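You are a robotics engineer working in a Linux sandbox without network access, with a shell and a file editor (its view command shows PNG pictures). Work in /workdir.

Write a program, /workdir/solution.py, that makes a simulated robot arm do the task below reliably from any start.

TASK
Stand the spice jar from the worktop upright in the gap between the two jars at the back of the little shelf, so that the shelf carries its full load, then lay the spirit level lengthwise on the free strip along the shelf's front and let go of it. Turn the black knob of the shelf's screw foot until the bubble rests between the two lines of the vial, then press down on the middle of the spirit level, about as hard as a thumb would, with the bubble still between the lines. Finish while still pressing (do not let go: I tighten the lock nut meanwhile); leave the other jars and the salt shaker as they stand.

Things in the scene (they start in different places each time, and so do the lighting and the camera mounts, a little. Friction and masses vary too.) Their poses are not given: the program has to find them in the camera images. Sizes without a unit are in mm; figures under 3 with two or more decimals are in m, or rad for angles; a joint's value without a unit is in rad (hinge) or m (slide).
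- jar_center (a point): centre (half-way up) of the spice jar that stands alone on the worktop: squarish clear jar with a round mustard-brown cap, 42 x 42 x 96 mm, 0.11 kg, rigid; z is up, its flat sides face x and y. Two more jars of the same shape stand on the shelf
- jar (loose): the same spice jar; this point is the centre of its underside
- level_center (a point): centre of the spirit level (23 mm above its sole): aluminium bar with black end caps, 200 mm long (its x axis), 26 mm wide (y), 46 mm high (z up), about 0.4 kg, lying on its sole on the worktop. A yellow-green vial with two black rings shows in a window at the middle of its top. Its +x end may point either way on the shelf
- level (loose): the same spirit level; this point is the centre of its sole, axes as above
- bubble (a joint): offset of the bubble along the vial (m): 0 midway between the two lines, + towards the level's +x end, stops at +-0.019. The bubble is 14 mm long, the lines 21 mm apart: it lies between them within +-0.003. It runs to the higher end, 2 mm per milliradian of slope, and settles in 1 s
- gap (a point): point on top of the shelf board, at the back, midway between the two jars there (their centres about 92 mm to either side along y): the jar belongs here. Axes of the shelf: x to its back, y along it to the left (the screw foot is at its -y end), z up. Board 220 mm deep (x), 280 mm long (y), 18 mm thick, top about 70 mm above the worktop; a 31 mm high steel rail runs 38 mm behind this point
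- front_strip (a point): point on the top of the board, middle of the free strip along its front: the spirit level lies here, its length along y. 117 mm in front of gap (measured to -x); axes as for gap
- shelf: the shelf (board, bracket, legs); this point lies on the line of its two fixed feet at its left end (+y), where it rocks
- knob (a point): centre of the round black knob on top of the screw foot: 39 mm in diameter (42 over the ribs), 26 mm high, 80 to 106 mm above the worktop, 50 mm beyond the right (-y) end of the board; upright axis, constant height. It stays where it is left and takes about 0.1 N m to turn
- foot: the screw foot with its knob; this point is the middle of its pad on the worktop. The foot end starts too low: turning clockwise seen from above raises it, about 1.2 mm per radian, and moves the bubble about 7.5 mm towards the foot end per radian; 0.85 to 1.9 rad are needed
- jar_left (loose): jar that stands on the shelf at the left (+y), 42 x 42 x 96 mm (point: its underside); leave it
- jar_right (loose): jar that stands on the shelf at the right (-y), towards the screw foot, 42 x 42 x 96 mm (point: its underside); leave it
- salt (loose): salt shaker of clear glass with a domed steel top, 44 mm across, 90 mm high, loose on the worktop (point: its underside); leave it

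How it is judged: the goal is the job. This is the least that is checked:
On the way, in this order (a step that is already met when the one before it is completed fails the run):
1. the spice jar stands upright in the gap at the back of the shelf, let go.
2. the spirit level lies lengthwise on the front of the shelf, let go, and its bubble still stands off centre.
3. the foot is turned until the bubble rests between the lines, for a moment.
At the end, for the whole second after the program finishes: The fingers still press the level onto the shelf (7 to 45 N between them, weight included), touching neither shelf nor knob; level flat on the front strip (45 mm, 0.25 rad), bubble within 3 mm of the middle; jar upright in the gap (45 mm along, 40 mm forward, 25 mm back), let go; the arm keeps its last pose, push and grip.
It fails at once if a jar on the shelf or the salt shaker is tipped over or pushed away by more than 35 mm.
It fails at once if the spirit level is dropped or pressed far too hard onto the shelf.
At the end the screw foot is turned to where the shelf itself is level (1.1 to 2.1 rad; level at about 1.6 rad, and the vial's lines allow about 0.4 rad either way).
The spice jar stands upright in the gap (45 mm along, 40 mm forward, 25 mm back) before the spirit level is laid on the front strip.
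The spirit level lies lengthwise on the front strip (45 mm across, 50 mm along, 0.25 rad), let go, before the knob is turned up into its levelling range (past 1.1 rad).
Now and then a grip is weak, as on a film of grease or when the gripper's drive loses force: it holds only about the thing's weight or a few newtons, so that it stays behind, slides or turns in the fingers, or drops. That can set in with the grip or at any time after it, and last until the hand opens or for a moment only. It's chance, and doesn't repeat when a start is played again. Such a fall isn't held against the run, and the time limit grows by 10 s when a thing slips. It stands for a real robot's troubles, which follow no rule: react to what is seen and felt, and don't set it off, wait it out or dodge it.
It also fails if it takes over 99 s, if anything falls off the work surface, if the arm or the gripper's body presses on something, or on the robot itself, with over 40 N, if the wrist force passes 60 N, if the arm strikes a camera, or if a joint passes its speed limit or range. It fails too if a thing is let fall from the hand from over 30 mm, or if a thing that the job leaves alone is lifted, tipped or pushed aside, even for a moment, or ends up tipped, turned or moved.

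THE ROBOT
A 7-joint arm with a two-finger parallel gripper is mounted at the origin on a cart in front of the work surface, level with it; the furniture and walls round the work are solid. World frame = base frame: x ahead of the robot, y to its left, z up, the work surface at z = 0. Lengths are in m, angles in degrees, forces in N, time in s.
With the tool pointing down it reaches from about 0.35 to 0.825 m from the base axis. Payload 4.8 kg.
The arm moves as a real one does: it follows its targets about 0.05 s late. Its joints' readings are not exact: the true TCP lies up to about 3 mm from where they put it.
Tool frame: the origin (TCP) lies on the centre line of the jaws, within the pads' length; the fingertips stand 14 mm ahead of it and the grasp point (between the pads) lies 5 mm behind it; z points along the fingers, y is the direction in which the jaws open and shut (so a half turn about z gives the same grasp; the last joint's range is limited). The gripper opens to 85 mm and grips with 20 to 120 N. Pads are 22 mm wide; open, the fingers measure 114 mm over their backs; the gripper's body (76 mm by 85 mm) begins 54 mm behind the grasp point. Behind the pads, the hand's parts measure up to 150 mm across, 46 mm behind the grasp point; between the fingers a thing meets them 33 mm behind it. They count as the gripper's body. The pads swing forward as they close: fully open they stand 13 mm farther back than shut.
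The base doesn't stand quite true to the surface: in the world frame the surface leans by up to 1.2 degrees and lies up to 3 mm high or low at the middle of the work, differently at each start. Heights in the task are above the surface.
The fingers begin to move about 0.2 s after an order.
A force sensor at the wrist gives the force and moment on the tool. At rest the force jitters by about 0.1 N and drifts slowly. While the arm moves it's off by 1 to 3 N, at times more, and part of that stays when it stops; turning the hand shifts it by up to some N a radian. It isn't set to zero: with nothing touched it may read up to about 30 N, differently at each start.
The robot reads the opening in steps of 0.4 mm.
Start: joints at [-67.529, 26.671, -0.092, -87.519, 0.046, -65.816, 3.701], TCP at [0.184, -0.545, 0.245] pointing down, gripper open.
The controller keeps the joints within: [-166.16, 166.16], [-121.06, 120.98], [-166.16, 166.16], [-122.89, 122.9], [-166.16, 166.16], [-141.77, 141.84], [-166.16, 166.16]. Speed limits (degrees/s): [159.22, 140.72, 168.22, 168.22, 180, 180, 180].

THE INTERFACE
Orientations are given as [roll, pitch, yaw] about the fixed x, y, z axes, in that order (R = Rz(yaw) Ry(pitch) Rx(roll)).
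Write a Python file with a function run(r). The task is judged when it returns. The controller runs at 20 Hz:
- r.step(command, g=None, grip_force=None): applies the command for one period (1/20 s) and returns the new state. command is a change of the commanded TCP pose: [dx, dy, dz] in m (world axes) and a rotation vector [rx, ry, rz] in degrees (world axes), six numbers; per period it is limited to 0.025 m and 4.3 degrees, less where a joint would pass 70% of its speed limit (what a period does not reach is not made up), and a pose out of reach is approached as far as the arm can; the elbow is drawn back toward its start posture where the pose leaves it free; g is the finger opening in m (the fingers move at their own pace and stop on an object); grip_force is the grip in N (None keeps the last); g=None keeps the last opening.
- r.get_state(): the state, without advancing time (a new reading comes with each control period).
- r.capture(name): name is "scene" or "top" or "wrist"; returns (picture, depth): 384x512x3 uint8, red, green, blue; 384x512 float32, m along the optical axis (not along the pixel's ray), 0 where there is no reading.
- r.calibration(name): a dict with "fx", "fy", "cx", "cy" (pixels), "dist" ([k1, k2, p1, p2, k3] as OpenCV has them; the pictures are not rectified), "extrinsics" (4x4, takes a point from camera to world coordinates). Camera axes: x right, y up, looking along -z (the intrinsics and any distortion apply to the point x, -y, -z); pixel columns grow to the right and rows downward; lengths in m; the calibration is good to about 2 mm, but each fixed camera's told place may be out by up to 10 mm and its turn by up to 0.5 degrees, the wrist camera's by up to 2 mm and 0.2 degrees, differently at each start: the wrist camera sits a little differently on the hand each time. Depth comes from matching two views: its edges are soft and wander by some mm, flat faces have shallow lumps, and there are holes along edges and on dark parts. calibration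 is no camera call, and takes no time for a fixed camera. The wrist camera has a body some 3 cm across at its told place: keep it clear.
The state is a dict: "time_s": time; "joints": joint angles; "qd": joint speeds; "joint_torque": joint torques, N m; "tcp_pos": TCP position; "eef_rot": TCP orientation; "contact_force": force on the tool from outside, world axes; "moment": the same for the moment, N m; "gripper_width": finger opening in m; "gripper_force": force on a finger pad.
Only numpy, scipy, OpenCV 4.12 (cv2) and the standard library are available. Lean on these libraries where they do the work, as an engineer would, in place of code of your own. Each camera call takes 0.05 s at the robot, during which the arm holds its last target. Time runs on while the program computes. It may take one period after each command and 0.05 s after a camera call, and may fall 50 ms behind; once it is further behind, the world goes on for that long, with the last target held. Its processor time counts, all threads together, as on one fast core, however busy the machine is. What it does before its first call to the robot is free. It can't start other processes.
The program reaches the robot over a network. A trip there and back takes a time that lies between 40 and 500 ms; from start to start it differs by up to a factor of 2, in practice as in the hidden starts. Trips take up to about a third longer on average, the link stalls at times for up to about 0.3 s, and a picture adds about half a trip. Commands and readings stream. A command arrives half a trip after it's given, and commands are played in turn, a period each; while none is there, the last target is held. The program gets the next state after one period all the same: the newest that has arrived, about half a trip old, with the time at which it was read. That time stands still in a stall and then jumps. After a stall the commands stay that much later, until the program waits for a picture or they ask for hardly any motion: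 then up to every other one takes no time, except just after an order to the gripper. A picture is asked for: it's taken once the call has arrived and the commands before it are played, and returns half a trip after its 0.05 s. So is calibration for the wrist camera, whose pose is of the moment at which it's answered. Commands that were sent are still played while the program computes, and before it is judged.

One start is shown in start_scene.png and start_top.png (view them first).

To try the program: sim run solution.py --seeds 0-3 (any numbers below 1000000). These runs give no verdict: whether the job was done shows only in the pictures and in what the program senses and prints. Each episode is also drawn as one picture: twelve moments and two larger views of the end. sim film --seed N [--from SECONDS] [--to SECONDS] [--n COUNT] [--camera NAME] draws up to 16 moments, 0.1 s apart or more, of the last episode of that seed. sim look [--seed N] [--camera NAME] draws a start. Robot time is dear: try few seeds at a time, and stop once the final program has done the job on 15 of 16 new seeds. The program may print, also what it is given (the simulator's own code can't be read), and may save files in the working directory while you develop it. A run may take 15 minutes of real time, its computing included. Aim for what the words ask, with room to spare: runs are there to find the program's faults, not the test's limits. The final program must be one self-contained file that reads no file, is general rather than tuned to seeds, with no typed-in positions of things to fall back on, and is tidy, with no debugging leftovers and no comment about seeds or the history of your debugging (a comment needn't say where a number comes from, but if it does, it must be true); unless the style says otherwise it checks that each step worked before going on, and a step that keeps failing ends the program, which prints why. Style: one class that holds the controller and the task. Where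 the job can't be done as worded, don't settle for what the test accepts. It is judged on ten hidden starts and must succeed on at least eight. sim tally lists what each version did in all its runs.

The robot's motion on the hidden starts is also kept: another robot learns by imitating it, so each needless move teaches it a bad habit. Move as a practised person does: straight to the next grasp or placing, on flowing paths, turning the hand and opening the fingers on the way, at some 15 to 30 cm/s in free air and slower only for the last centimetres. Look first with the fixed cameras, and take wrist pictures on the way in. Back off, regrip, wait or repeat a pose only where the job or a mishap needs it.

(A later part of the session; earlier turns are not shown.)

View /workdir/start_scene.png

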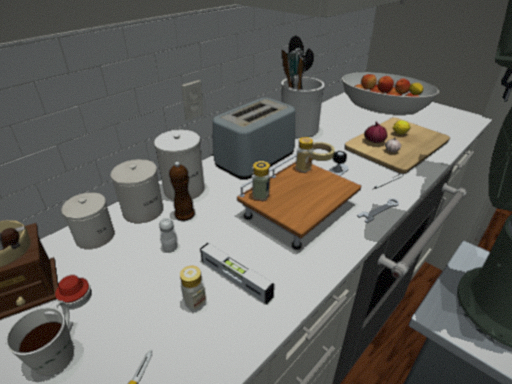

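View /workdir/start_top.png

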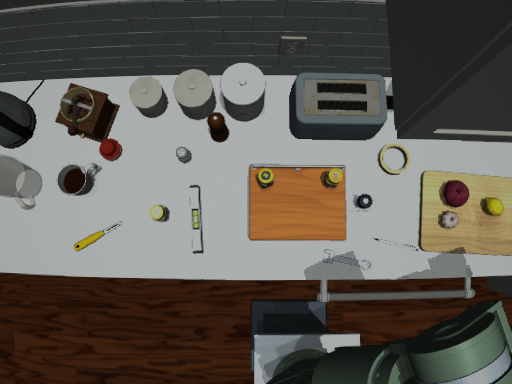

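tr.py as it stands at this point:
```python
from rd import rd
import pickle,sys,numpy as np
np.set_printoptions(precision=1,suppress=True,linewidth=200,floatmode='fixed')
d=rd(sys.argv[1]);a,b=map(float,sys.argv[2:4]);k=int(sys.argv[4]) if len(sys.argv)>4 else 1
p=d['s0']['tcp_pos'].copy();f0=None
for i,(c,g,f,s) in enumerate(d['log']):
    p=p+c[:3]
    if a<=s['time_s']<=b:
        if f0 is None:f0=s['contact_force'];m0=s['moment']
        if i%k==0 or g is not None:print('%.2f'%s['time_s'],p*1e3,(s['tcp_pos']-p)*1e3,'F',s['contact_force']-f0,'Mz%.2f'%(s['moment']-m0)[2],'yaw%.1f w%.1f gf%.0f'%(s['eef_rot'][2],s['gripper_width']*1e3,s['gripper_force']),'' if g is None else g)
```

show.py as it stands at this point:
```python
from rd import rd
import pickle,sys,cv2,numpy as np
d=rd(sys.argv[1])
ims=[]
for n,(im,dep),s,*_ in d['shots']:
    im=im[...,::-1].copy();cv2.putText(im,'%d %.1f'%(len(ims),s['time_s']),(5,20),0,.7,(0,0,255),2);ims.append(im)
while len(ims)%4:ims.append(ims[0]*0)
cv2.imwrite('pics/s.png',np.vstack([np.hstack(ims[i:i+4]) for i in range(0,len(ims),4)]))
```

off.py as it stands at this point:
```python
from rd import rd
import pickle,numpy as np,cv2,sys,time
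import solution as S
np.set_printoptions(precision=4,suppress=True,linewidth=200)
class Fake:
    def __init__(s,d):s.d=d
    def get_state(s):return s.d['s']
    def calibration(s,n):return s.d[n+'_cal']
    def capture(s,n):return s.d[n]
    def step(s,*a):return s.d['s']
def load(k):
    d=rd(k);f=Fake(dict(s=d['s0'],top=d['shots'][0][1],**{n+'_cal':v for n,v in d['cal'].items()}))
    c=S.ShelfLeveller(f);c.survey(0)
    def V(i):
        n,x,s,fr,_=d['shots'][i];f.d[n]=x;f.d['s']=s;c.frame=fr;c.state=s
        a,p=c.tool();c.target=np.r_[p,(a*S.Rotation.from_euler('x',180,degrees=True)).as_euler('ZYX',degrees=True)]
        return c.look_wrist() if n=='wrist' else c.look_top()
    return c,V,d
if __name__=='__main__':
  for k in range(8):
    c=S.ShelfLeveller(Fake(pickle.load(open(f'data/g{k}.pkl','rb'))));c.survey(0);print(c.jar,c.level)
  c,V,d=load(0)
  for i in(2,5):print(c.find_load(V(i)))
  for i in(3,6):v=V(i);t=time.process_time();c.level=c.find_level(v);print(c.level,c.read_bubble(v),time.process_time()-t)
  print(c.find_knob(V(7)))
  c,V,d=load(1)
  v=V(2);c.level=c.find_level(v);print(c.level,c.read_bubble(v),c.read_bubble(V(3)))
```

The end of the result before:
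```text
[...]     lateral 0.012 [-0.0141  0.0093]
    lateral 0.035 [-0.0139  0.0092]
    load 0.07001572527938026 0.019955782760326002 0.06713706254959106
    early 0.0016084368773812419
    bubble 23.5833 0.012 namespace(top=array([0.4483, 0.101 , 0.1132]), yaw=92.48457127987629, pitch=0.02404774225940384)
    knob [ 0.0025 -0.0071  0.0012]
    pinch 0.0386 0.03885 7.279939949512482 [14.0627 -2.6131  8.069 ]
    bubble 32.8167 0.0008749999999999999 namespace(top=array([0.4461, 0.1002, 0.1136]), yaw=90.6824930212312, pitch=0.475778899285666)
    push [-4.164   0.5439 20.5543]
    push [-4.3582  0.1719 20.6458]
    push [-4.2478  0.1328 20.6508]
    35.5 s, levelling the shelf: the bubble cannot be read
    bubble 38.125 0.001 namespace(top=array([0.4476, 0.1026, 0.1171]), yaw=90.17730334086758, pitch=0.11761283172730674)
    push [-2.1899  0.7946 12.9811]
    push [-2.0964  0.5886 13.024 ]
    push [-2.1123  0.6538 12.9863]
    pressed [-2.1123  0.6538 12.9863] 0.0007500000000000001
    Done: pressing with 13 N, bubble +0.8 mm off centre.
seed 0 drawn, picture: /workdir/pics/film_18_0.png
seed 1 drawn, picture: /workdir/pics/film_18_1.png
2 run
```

```bash
cd /workdir; python3 tr.py 4 16.6 19 2; python3 tr.py 4 34.2 38 3; echo; python3 tr.py 3 26.2 30.8 3; python3 show.py 3
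```

View /workdir/pics/s.png

View /workdir/pics/film_18_0.png

```text
16.69 [454.4 337.0  32.3] [ 0.2 -0.8  0.5] F [-0.4  0.1 -0.1] Mz-0.02 yaw3.3 w69.9 gf0 
16.79 [454.4 337.0  32.3] [-0.0 -1.0  0.6] F [-0.0 -0.3 -0.3] Mz0.00 yaw3.2 w69.9 gf0 
16.90 [454.4 337.0  32.3] [-0.3 -1.1  0.7] F [ 0.4 -0.2 -0.2] Mz-0.01 yaw3.2 w67.7 gf0 
16.99 [454.4 337.0  32.3] [-0.6 -1.1  0.7] F [ 0.1 -0.5 -0.1] Mz-0.01 yaw3.2 w54.4 gf0 
17.09 [454.4 337.0  32.3] [-0.8 -1.2  0.8] F [ 0.2 -0.4  0.1] Mz-0.01 yaw3.2 w39.2 gf0 
17.19 [454.4 337.0  32.3] [-0.9 -1.2  0.9] F [ 0.8  0.9 11.1] Mz-0.02 yaw3.2 w25.5 gf28 
17.29 [454.4 337.0  32.3] [-1.1 -1.4  1.0] F [3.3 2.0 1.8] Mz-0.03 yaw3.2 w25.5 gf27 
17.40 [454.4 337.0  32.8] [-1.3 -1.5  0.3] F [0.0 2.7 1.6] Mz-0.01 yaw3.2 w25.5 gf27 
17.49 [454.4 337.0  35.8] [-1.8 -1.5 -3.1] F [1.0 3.8 1.8] Mz0.00 yaw3.2 w25.5 gf27 
17.59 [454.4 336.8  43.3] [ -1.4  -1.2 -10.6] F [-1.4 -0.8 -2.5] Mz-0.02 yaw3.2 w25.5 gf27 
17.69 [454.4 336.7  55.5] [ -1.1  -1.3 -21.9] F [-0.1  1.2 -2.7] Mz-0.01 yaw3.2 w25.5 gf26 
17.79 [454.5 336.4  70.9] [ -2.8  -2.4 -32.3] F [-0.0  0.2 -2.7] Mz-0.02 yaw3.2 w25.5 gf26 
17.89 [454.5 336.1  87.7] [ -3.0  -2.3 -36.0] F [ 0.7  1.0 -2.9] Mz-0.07 yaw3.6 w25.2 gf26 
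17.99 [454.5 335.7 105.3] [ -1.7  -0.8 -33.5] F [-1.2  0.8 -1.0] Mz-0.01 yaw4.8 w20.0 gf0 
18.09 [454.6 334.4 120.6] [ -1.5   2.6 -27.8] F [-1.5 -0.7  0.6] Mz-0.01 yaw7.2 w4.1 gf0 
18.19 [454.7 333.6 129.2] [ -1.4   4.1 -17.3] F [-1.7 -3.0 -1.1] Mz-0.02 yaw10.8 w0.0 gf0 
18.29 [454.7 333.4 130.9] [-0.8  3.9 -2.9] F [ 0.6 -1.2  1.1] Mz-0.02 yaw13.9 w0.0 gf0 0.07
18.39 [454.7 333.4 130.9] [0.4 3.4 7.0] F [ 0.1 -0.1  1.8] Mz-0.02 yaw15.6 w0.0 gf0 
18.49 [454.7 333.4 130.9] [1.1 2.9 8.1] F [ 0.1 -0.7  0.6] Mz-0.03 yaw15.9 w0.0 gf0 
18.59 [454.7 333.4 130.9] [0.1 2.1 4.6] F [-1.0 -0.2  0.6] Mz-0.03 yaw16.0 w1.5 gf0 
18.69 [454.7 333.4 131.0] [-0.9  1.3  0.5] F [-0.5 -0.3 -0.4] Mz-0.02 yaw16.1 w15.9 gf0 
18.79 [454.7 333.4 132.7] [-0.6 -0.5 -2.9] F [-0.0 -0.6  0.3] Mz-0.03 yaw16.1 w30.7 gf0 
18.89 [454.7 333.3 138.8] [ 0.9 -2.1 -8.7] F [ 0.6 -0.5 -0.0] Mz-0.03 yaw16.0 w45.9 gf0 
18.99 [454.7 333.1 150.7] [  0.6  -3.3 -19.6] F [-0.1 -1.4 -0.8] Mz-0.01 yaw16.0 w60.7 gf0 
34.25 [ 487.5 -137.3   98.5] [ 0.2 -0.3  0.7] F [-0.3 -0.1  0.2] Mz-0.01 yaw78.0 w52.2 gf0 0.0386
34.40 [ 487.5 -137.3   98.5] [ 0.2 -0.1  0.6] F [0.1 0.0 0.3] Mz0.01 yaw78.0 w52.2 gf0 
34.55 [ 487.5 -137.3   98.5] [0.1 0.2 0.3] F [-0.2  0.2  0.4] Mz-0.00 yaw78.0 w42.5 gf0 
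34.70 [ 487.5 -137.3   98.5] [ 1.1 -0.0  0.3] F [ 4.1 -1.3 10.3] Mz-0.01 yaw78.0 w38.9 gf6 
34.85 [ 487.5 -137.3   98.5] [ 1.2 -0.0  0.2] F [ 2.5 -1.8 10.4] Mz-0.01 yaw78.0 w38.9 gf6 
34.91 [ 487.5 -137.3   98.5] [1.2 0.0 0.2] F [ 1.9 -1.9  9.9] Mz-0.01 yaw78.0 w38.9 gf6 0.0383
35.00 [ 487.5 -137.3   98.5] [1.2 0.0 0.2] F [ 0.8 -2.4 10.5] Mz0.02 yaw78.0 w38.9 gf6 
35.15 [ 487.5 -137.3   98.5] [1.2 0.1 0.1] F [-0.8 -2.8 12.6] Mz0.03 yaw78.0 w38.5 gf11 
35.30 [ 487.5 -137.3   98.5] [1.3 0.1 0.1] F [-2.9 -2.6 17.0] Mz0.07 yaw77.9 w38.5 gf12 
35.45 [ 487.5 -137.3   98.5] [1.3 0.1 0.0] F [-4.4 -2.9 20.5] Mz0.09 yaw77.9 w38.5 gf12 
35.60 [ 487.5 -137.3   98.5] [ 1.2  0.2 -0.1] F [ 2.7 -4.8 19.4] Mz0.07 yaw77.8 w38.5 gf12 
35.75 [ 487.5 -137.3   98.5] [ 1.2  0.2 -0.1] F [ 3.0 -4.6 19.0] Mz0.09 yaw77.1 w38.5 gf12 
35.91 [ 487.5 -137.3   98.5] [ 1.0 -0.2  0.1] F [14.4  9.5  6.5] Mz0.06 yaw75.2 w38.5 gf11 
36.05 [ 487.5 -137.3   98.5] [ 0.4 -0.4  0.1] F [30.1 -3.4  5.3] Mz0.01 yaw71.7 w38.5 gf15 
36.20 [ 487.5 -137.3   98.5] [ 0.4 -1.2  0.0] F [20.1 -1.7  7.5] Mz0.02 yaw66.4 w38.5 gf12 
36.35 [ 487.5 -137.3   98.5] [ 0.5 -1.3 -0.3] F [13.5  1.3 20.4] Mz0.05 yaw60.1 w38.5 gf13 
36.50 [ 487.5 -137.3   98.5] [ 0.4 -1.3 -0.4] F [14.1  2.3 18.4] Mz0.06 yaw53.4 w38.5 gf13 
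36.65 [ 487.5 -137.3   98.5] [ 0.3 -1.4 -0.5] F [13.5  3.1 17.8] Mz0.07 yaw46.6 w38.5 gf13 
36.80 [ 487.5 -137.3   98.5] [ 0.2 -1.4 -0.5] F [13.5  4.1 18.0] Mz0.07 yaw39.9 w38.5 gf13 
36.95 [ 487.5 -137.3   98.5] [ 0.0 -1.4 -0.6] F [13.4  4.3 15.9] Mz0.08 yaw33.2 w38.5 gf13 
37.10 [ 487.5 -137.3   98.5] [-0.3 -1.4 -0.8] F [11.8  2.7 15.5] Mz0.11 yaw26.8 w38.5 gf13 
37.25 [ 487.5 -137.3   98.5] [-0.6 -1.4 -1.0] F [11.0  3.9 16.3] Mz0.10 yaw21.6 w38.5 gf13 
37.40 [ 487.5 -137.3   98.5] [-0.8 -1.4 -1.2] F [10.4  4.2 15.8] Mz0.12 yaw17.9 w38.5 gf13 
37.55 [ 487.5 -137.3   98.5] [-0.9 -1.4 -1.2] F [ 8.7  5.4 15.6] Mz0.13 yaw15.9 w38.5 gf13 
37.70 [ 487.5 -137.3   98.5] [-0.7 -1.0 -1.4] F [ 1.0 -9.5 21.8] Mz0.12 yaw14.9 w38.5 gf14 
37.85 [ 487.5 -137.3   98.5] [-0.2 -1.0 -2.3] F [-6.4 -4.7 19.8] Mz0.02 yaw14.8 w38.5 gf14 0.06
38.00 [ 487.5 -137.3   98.5] [ 0.1 -0.9 -2.4] F [-7.1 -5.0 15.9] Mz0.10 yaw14.8 w38.5 gf14 

26.32 [528.0 -97.8 101.2] [ 0.5 -0.6  2.6] F [ 0.1  0.0 -0.1] Mz-0.03 yaw92.6 w52.2 gf0 
26.42 [528.0 -97.8 101.1] [ 0.3 -0.6  1.2] F [-0.8 -0.3 -0.1] Mz-0.01 yaw92.6 w52.2 gf0 0.0386
26.47 [528.0 -97.8 101.1] [ 0.3 -0.5  1.0] F [-0.6  0.0 -0.2] Mz-0.03 yaw92.6 w52.2 gf0 
26.62 [528.0 -97.8 101.1] [ 0.3 -0.5  0.9] F [-0.4 -0.2 -0.0] Mz-0.01 yaw92.6 w52.2 gf0 
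26.77 [528.0 -97.8 101.1] [ 0.6 -0.5  0.9] F [12.5  0.6 10.7] Mz-0.03 yaw92.6 w42.5 gf8 
26.92 [528.0 -97.8 101.1] [ 2.5 -0.4  0.9] F [14.2 -3.1  8.0] Mz-0.10 yaw92.6 w38.9 gf7 
27.07 [528.0 -97.8 101.1] [ 2.5 -0.4  0.9] F [14.3 -3.3  7.9] Mz-0.12 yaw92.6 w38.9 gf7 
27.22 [528.0 -97.8 101.1] [ 2.5 -0.4  0.9] F [14.3 -3.3  7.7] Mz-0.13 yaw92.6 w38.9 gf7 
27.37 [528.0 -97.8 101.1] [ 2.5 -0.4  0.9] F [14.2 -3.3  7.8] Mz-0.11 yaw92.6 w38.9 gf7 
27.51 [528.0 -97.8 101.1] [ 2.5 -0.3  0.9] F [13.8 -1.7  9.2] Mz-0.07 yaw92.0 w38.9 gf7 
27.67 [528.0 -97.8 101.1] [2.1 0.3 0.7] F [25.1  3.5 18.3] Mz0.01 yaw89.9 w38.9 gf12 
27.82 [528.0 -97.8 101.1] [1.9 0.1 0.7] F [27.5  3.1 16.5] Mz-0.01 yaw86.2 w38.9 gf14 
27.97 [528.0 -97.8 101.1] [ 1.8 -0.4  0.3] F [23.9  1.3 15.3] Mz-0.03 yaw80.9 w38.9 gf12 
28.11 [528.0 -97.8 101.1] [ 1.6 -0.9 -0.4] F [19.7  0.2  9.8] Mz-0.01 yaw74.9 w38.9 gf9 
28.27 [528.0 -97.8 101.1] [ 1.1 -1.3 -0.9] F [18.1 -2.5 10.0] Mz-0.04 yaw67.8 w38.9 gf9 
28.42 [528.0 -97.8 101.1] [ 0.6 -1.4 -1.1] F [16.9 -3.5  8.3] Mz-0.03 yaw61.4 w38.9 gf8 
28.57 [528.0 -97.8 101.1] [-0.0 -1.7 -1.3] F [13.9 -4.5  6.5] Mz-0.05 yaw54.6 w38.9 gf7 
28.72 [528.0 -97.8 101.1] [-0.7 -1.7 -1.6] F [12.0 -3.7  6.3] Mz-0.06 yaw47.9 w38.9 gf6 
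28.87 [528.0 -97.8 101.1] [-1.3 -1.6 -1.8] F [10.7 -2.4  7.1] Mz-0.06 yaw41.1 w38.9 gf6 
29.02 [528.0 -97.8 101.1] [-2.0 -1.4 -2.1] F [ 8.4 -1.1  5.4] Mz-0.04 yaw34.4 w38.9 gf6 
29.17 [528.0 -97.8 101.1] [-2.7 -1.1 -2.3] F [3.9 1.2 6.2] Mz-0.03 yaw27.6 w38.9 gf6 
29.32 [528.0 -97.8 101.1] [-3.6 -0.7 -2.6] F [-0.1  2.7  7.1] Mz-0.01 yaw20.9 w38.9 gf7 
29.47 [528.0 -97.8 101.1] [-4.1 -0.2 -2.9] F [-1.9  8.0 10.2] Mz0.02 yaw14.4 w38.9 gf7 
29.62 [528.0 -97.8 101.1] [-4.4  0.4 -3.1] F [-2.6 10.7 12.1] Mz0.04 yaw8.8 w38.9 gf8 
29.76 [528.0 -97.8 101.1] [-4.5  0.8 -3.3] F [-4.0 12.8 11.8] Mz0.03 yaw4.8 w38.9 gf8 
29.92 [528.0 -97.8 101.1] [-4.5  1.0 -3.3] F [-4.0 19.8 12.2] Mz0.05 yaw2.1 w38.9 gf11 
30.07 [528.0 -97.8 101.1] [-4.1  1.6 -3.8] F [-1.9  2.4 10.7] Mz-0.06 yaw0.9 w38.9 gf8 
30.17 [528.0 -97.8 101.1] [-3.6  1.7 -4.4] F [-4.4 -1.0  8.5] Mz-0.09 yaw0.7 w38.9 gf7 0.06
30.22 [528.0 -97.8 101.1] [-3.3  1.7 -4.5] F [-7.1 -1.1  3.6] Mz-0.06 yaw0.7 w38.9 gf7 
30.37 [528.0 -97.8 101.1] [-2.3  1.7 -4.1] F [-1.0 -3.9 -7.3] Mz-0.11 yaw0.7 w38.9 gf7 
30.52 [528.0 -97.8 101.1] [-1.4  1.1 -3.1] F [ 1.2 -1.5 -0.0] Mz-0.10 yaw0.8 w47.0 gf0 
30.67 [528.0 -97.8 102.9] [ 0.1  0.3 -2.1] F [ 1.2 -0.5  0.4] Mz-0.11 yaw0.8 w59.9 gf0
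```

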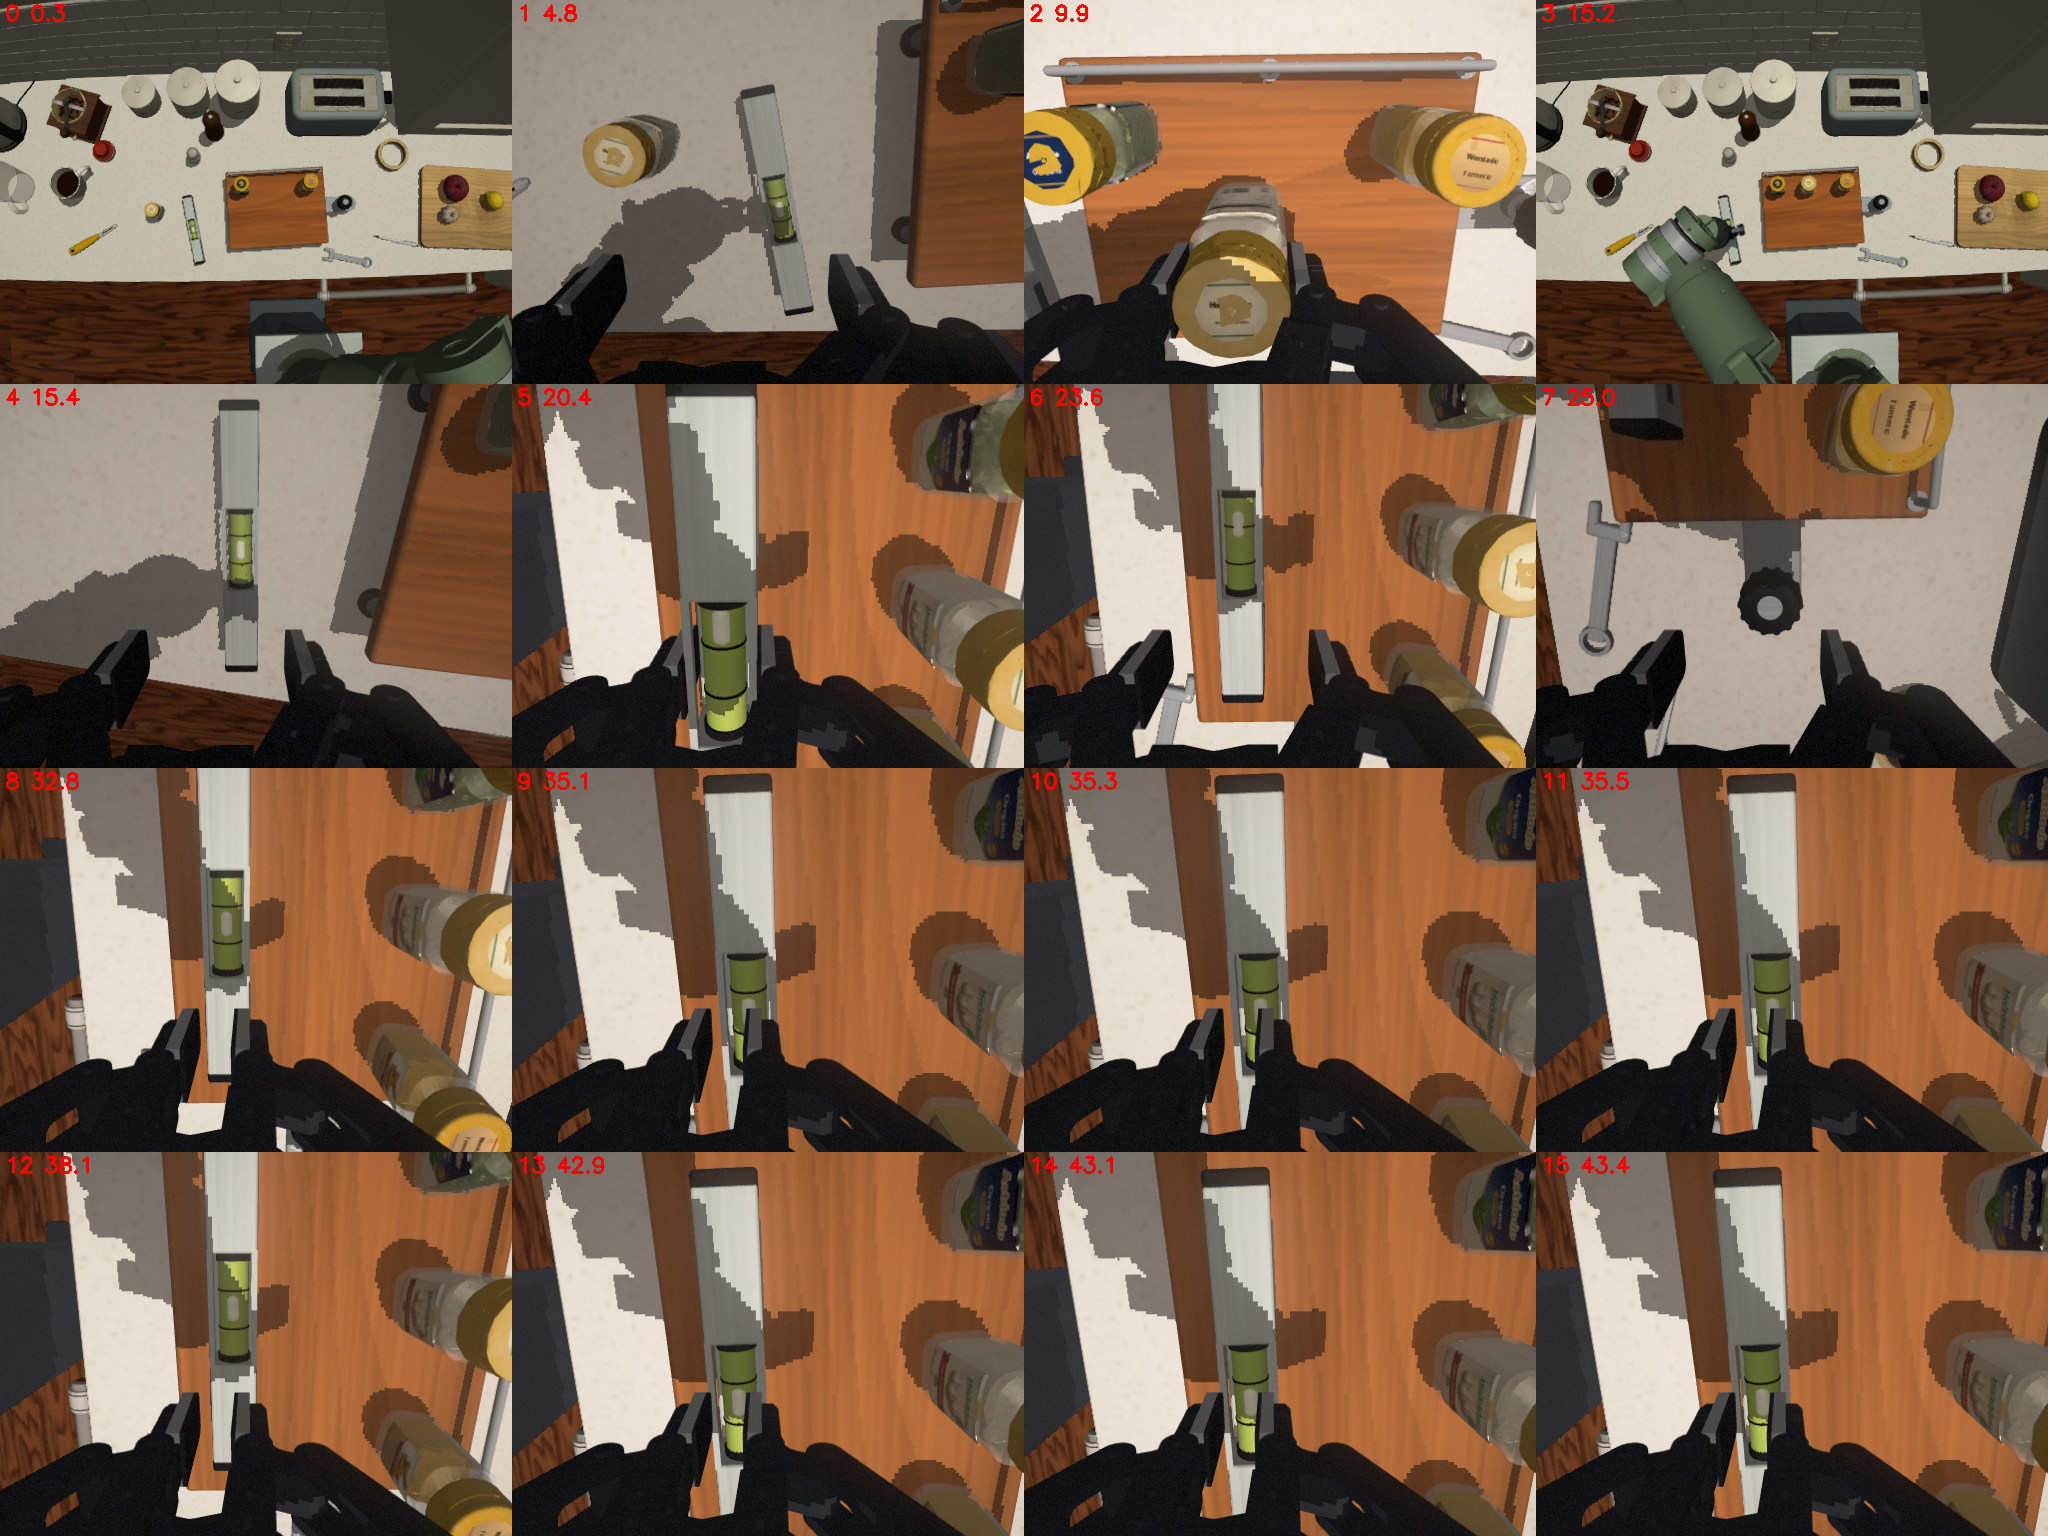

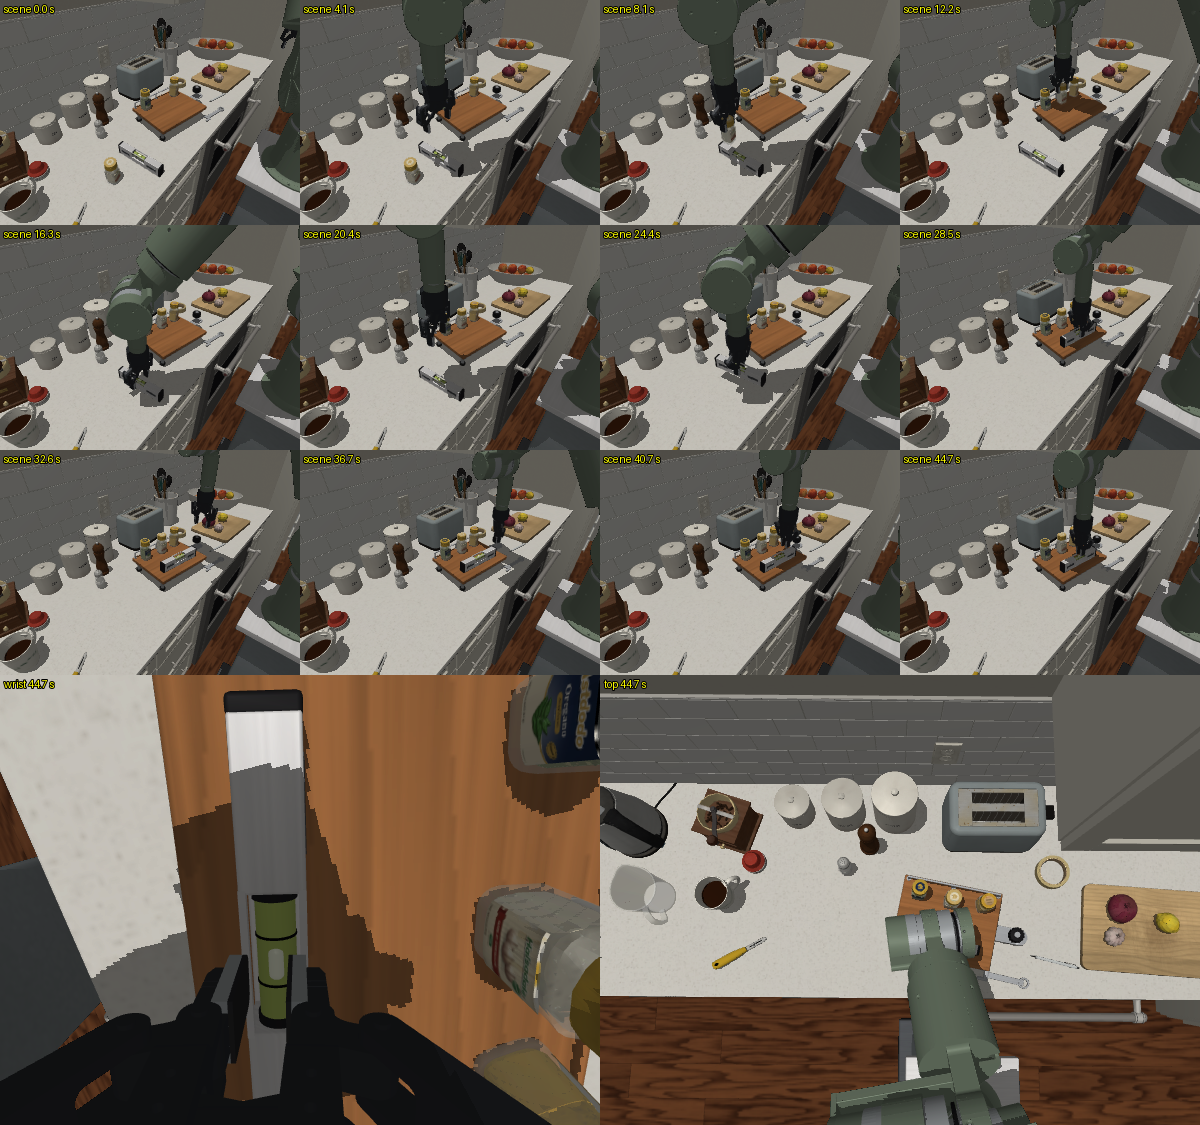

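```bash
cd /workdir; cat > t7.py <<'E'
from off import *
def ortho(c,v,ctr,h):
    u=np.arange(-250,250)*.0008;G=np.stack(np.broadcast_arrays(ctr[0]-u[:,None],ctr[1]-u[None],h),-1)
    l=v.turn.inv().apply(G.reshape(-1,3)-v.eye)*[1,-1,-1]
    px=cv2.projectPoints(l,np.zeros(3),np.zeros(3),v.lens.matrix,v.lens.dist)[0].reshape(500,500,2).astype(np.float32)
    return cv2.cvtColor(cv2.remap(v.rgb,px,None,1),cv2.COLOR_RGB2GRAY)
rows=[]
for k,a,b in((3,6,8),(4,8,10)):
    c,V,d=load(k);A=V(a);print(c.target,d['shots'][a][2]['time_s']);B=V(b);print(c.target,d['shots'][b][2]['time_s'])
    ctr=c.target[:3];o=[]
    for h in(0,.068):
        x,y=ortho(c,A,ctr,h),ortho(c,B,ctr,h);o.append(np.dstack([x,x,y]))
    rows.append(np.hstack(o))
cv2.imwrite('pics/a.png',cv2.resize(np.vstack(rows),None,fx=1.5,fy=1.5))
E
python3 t7.py; sim film --seed 1 --from 26 --to 31 --n 8 --camera wrist
```

View /workdir/pics/a.png

```text
[ 0.457   0.0664  0.1687 92.493  -0.0883  0.0084] 23.5833
[ 0.4502  0.0634  0.1711 92.6428  0.1661 -0.1813] 32.8167
[ 0.4579  0.0295  0.1715 78.0475 -0.169  -0.0008] 31.5417
[ 0.4561  0.0267  0.1721 78.1335  0.003  -0.1548] 40.05
picture: /workdir/pics/part_0_1.png
```

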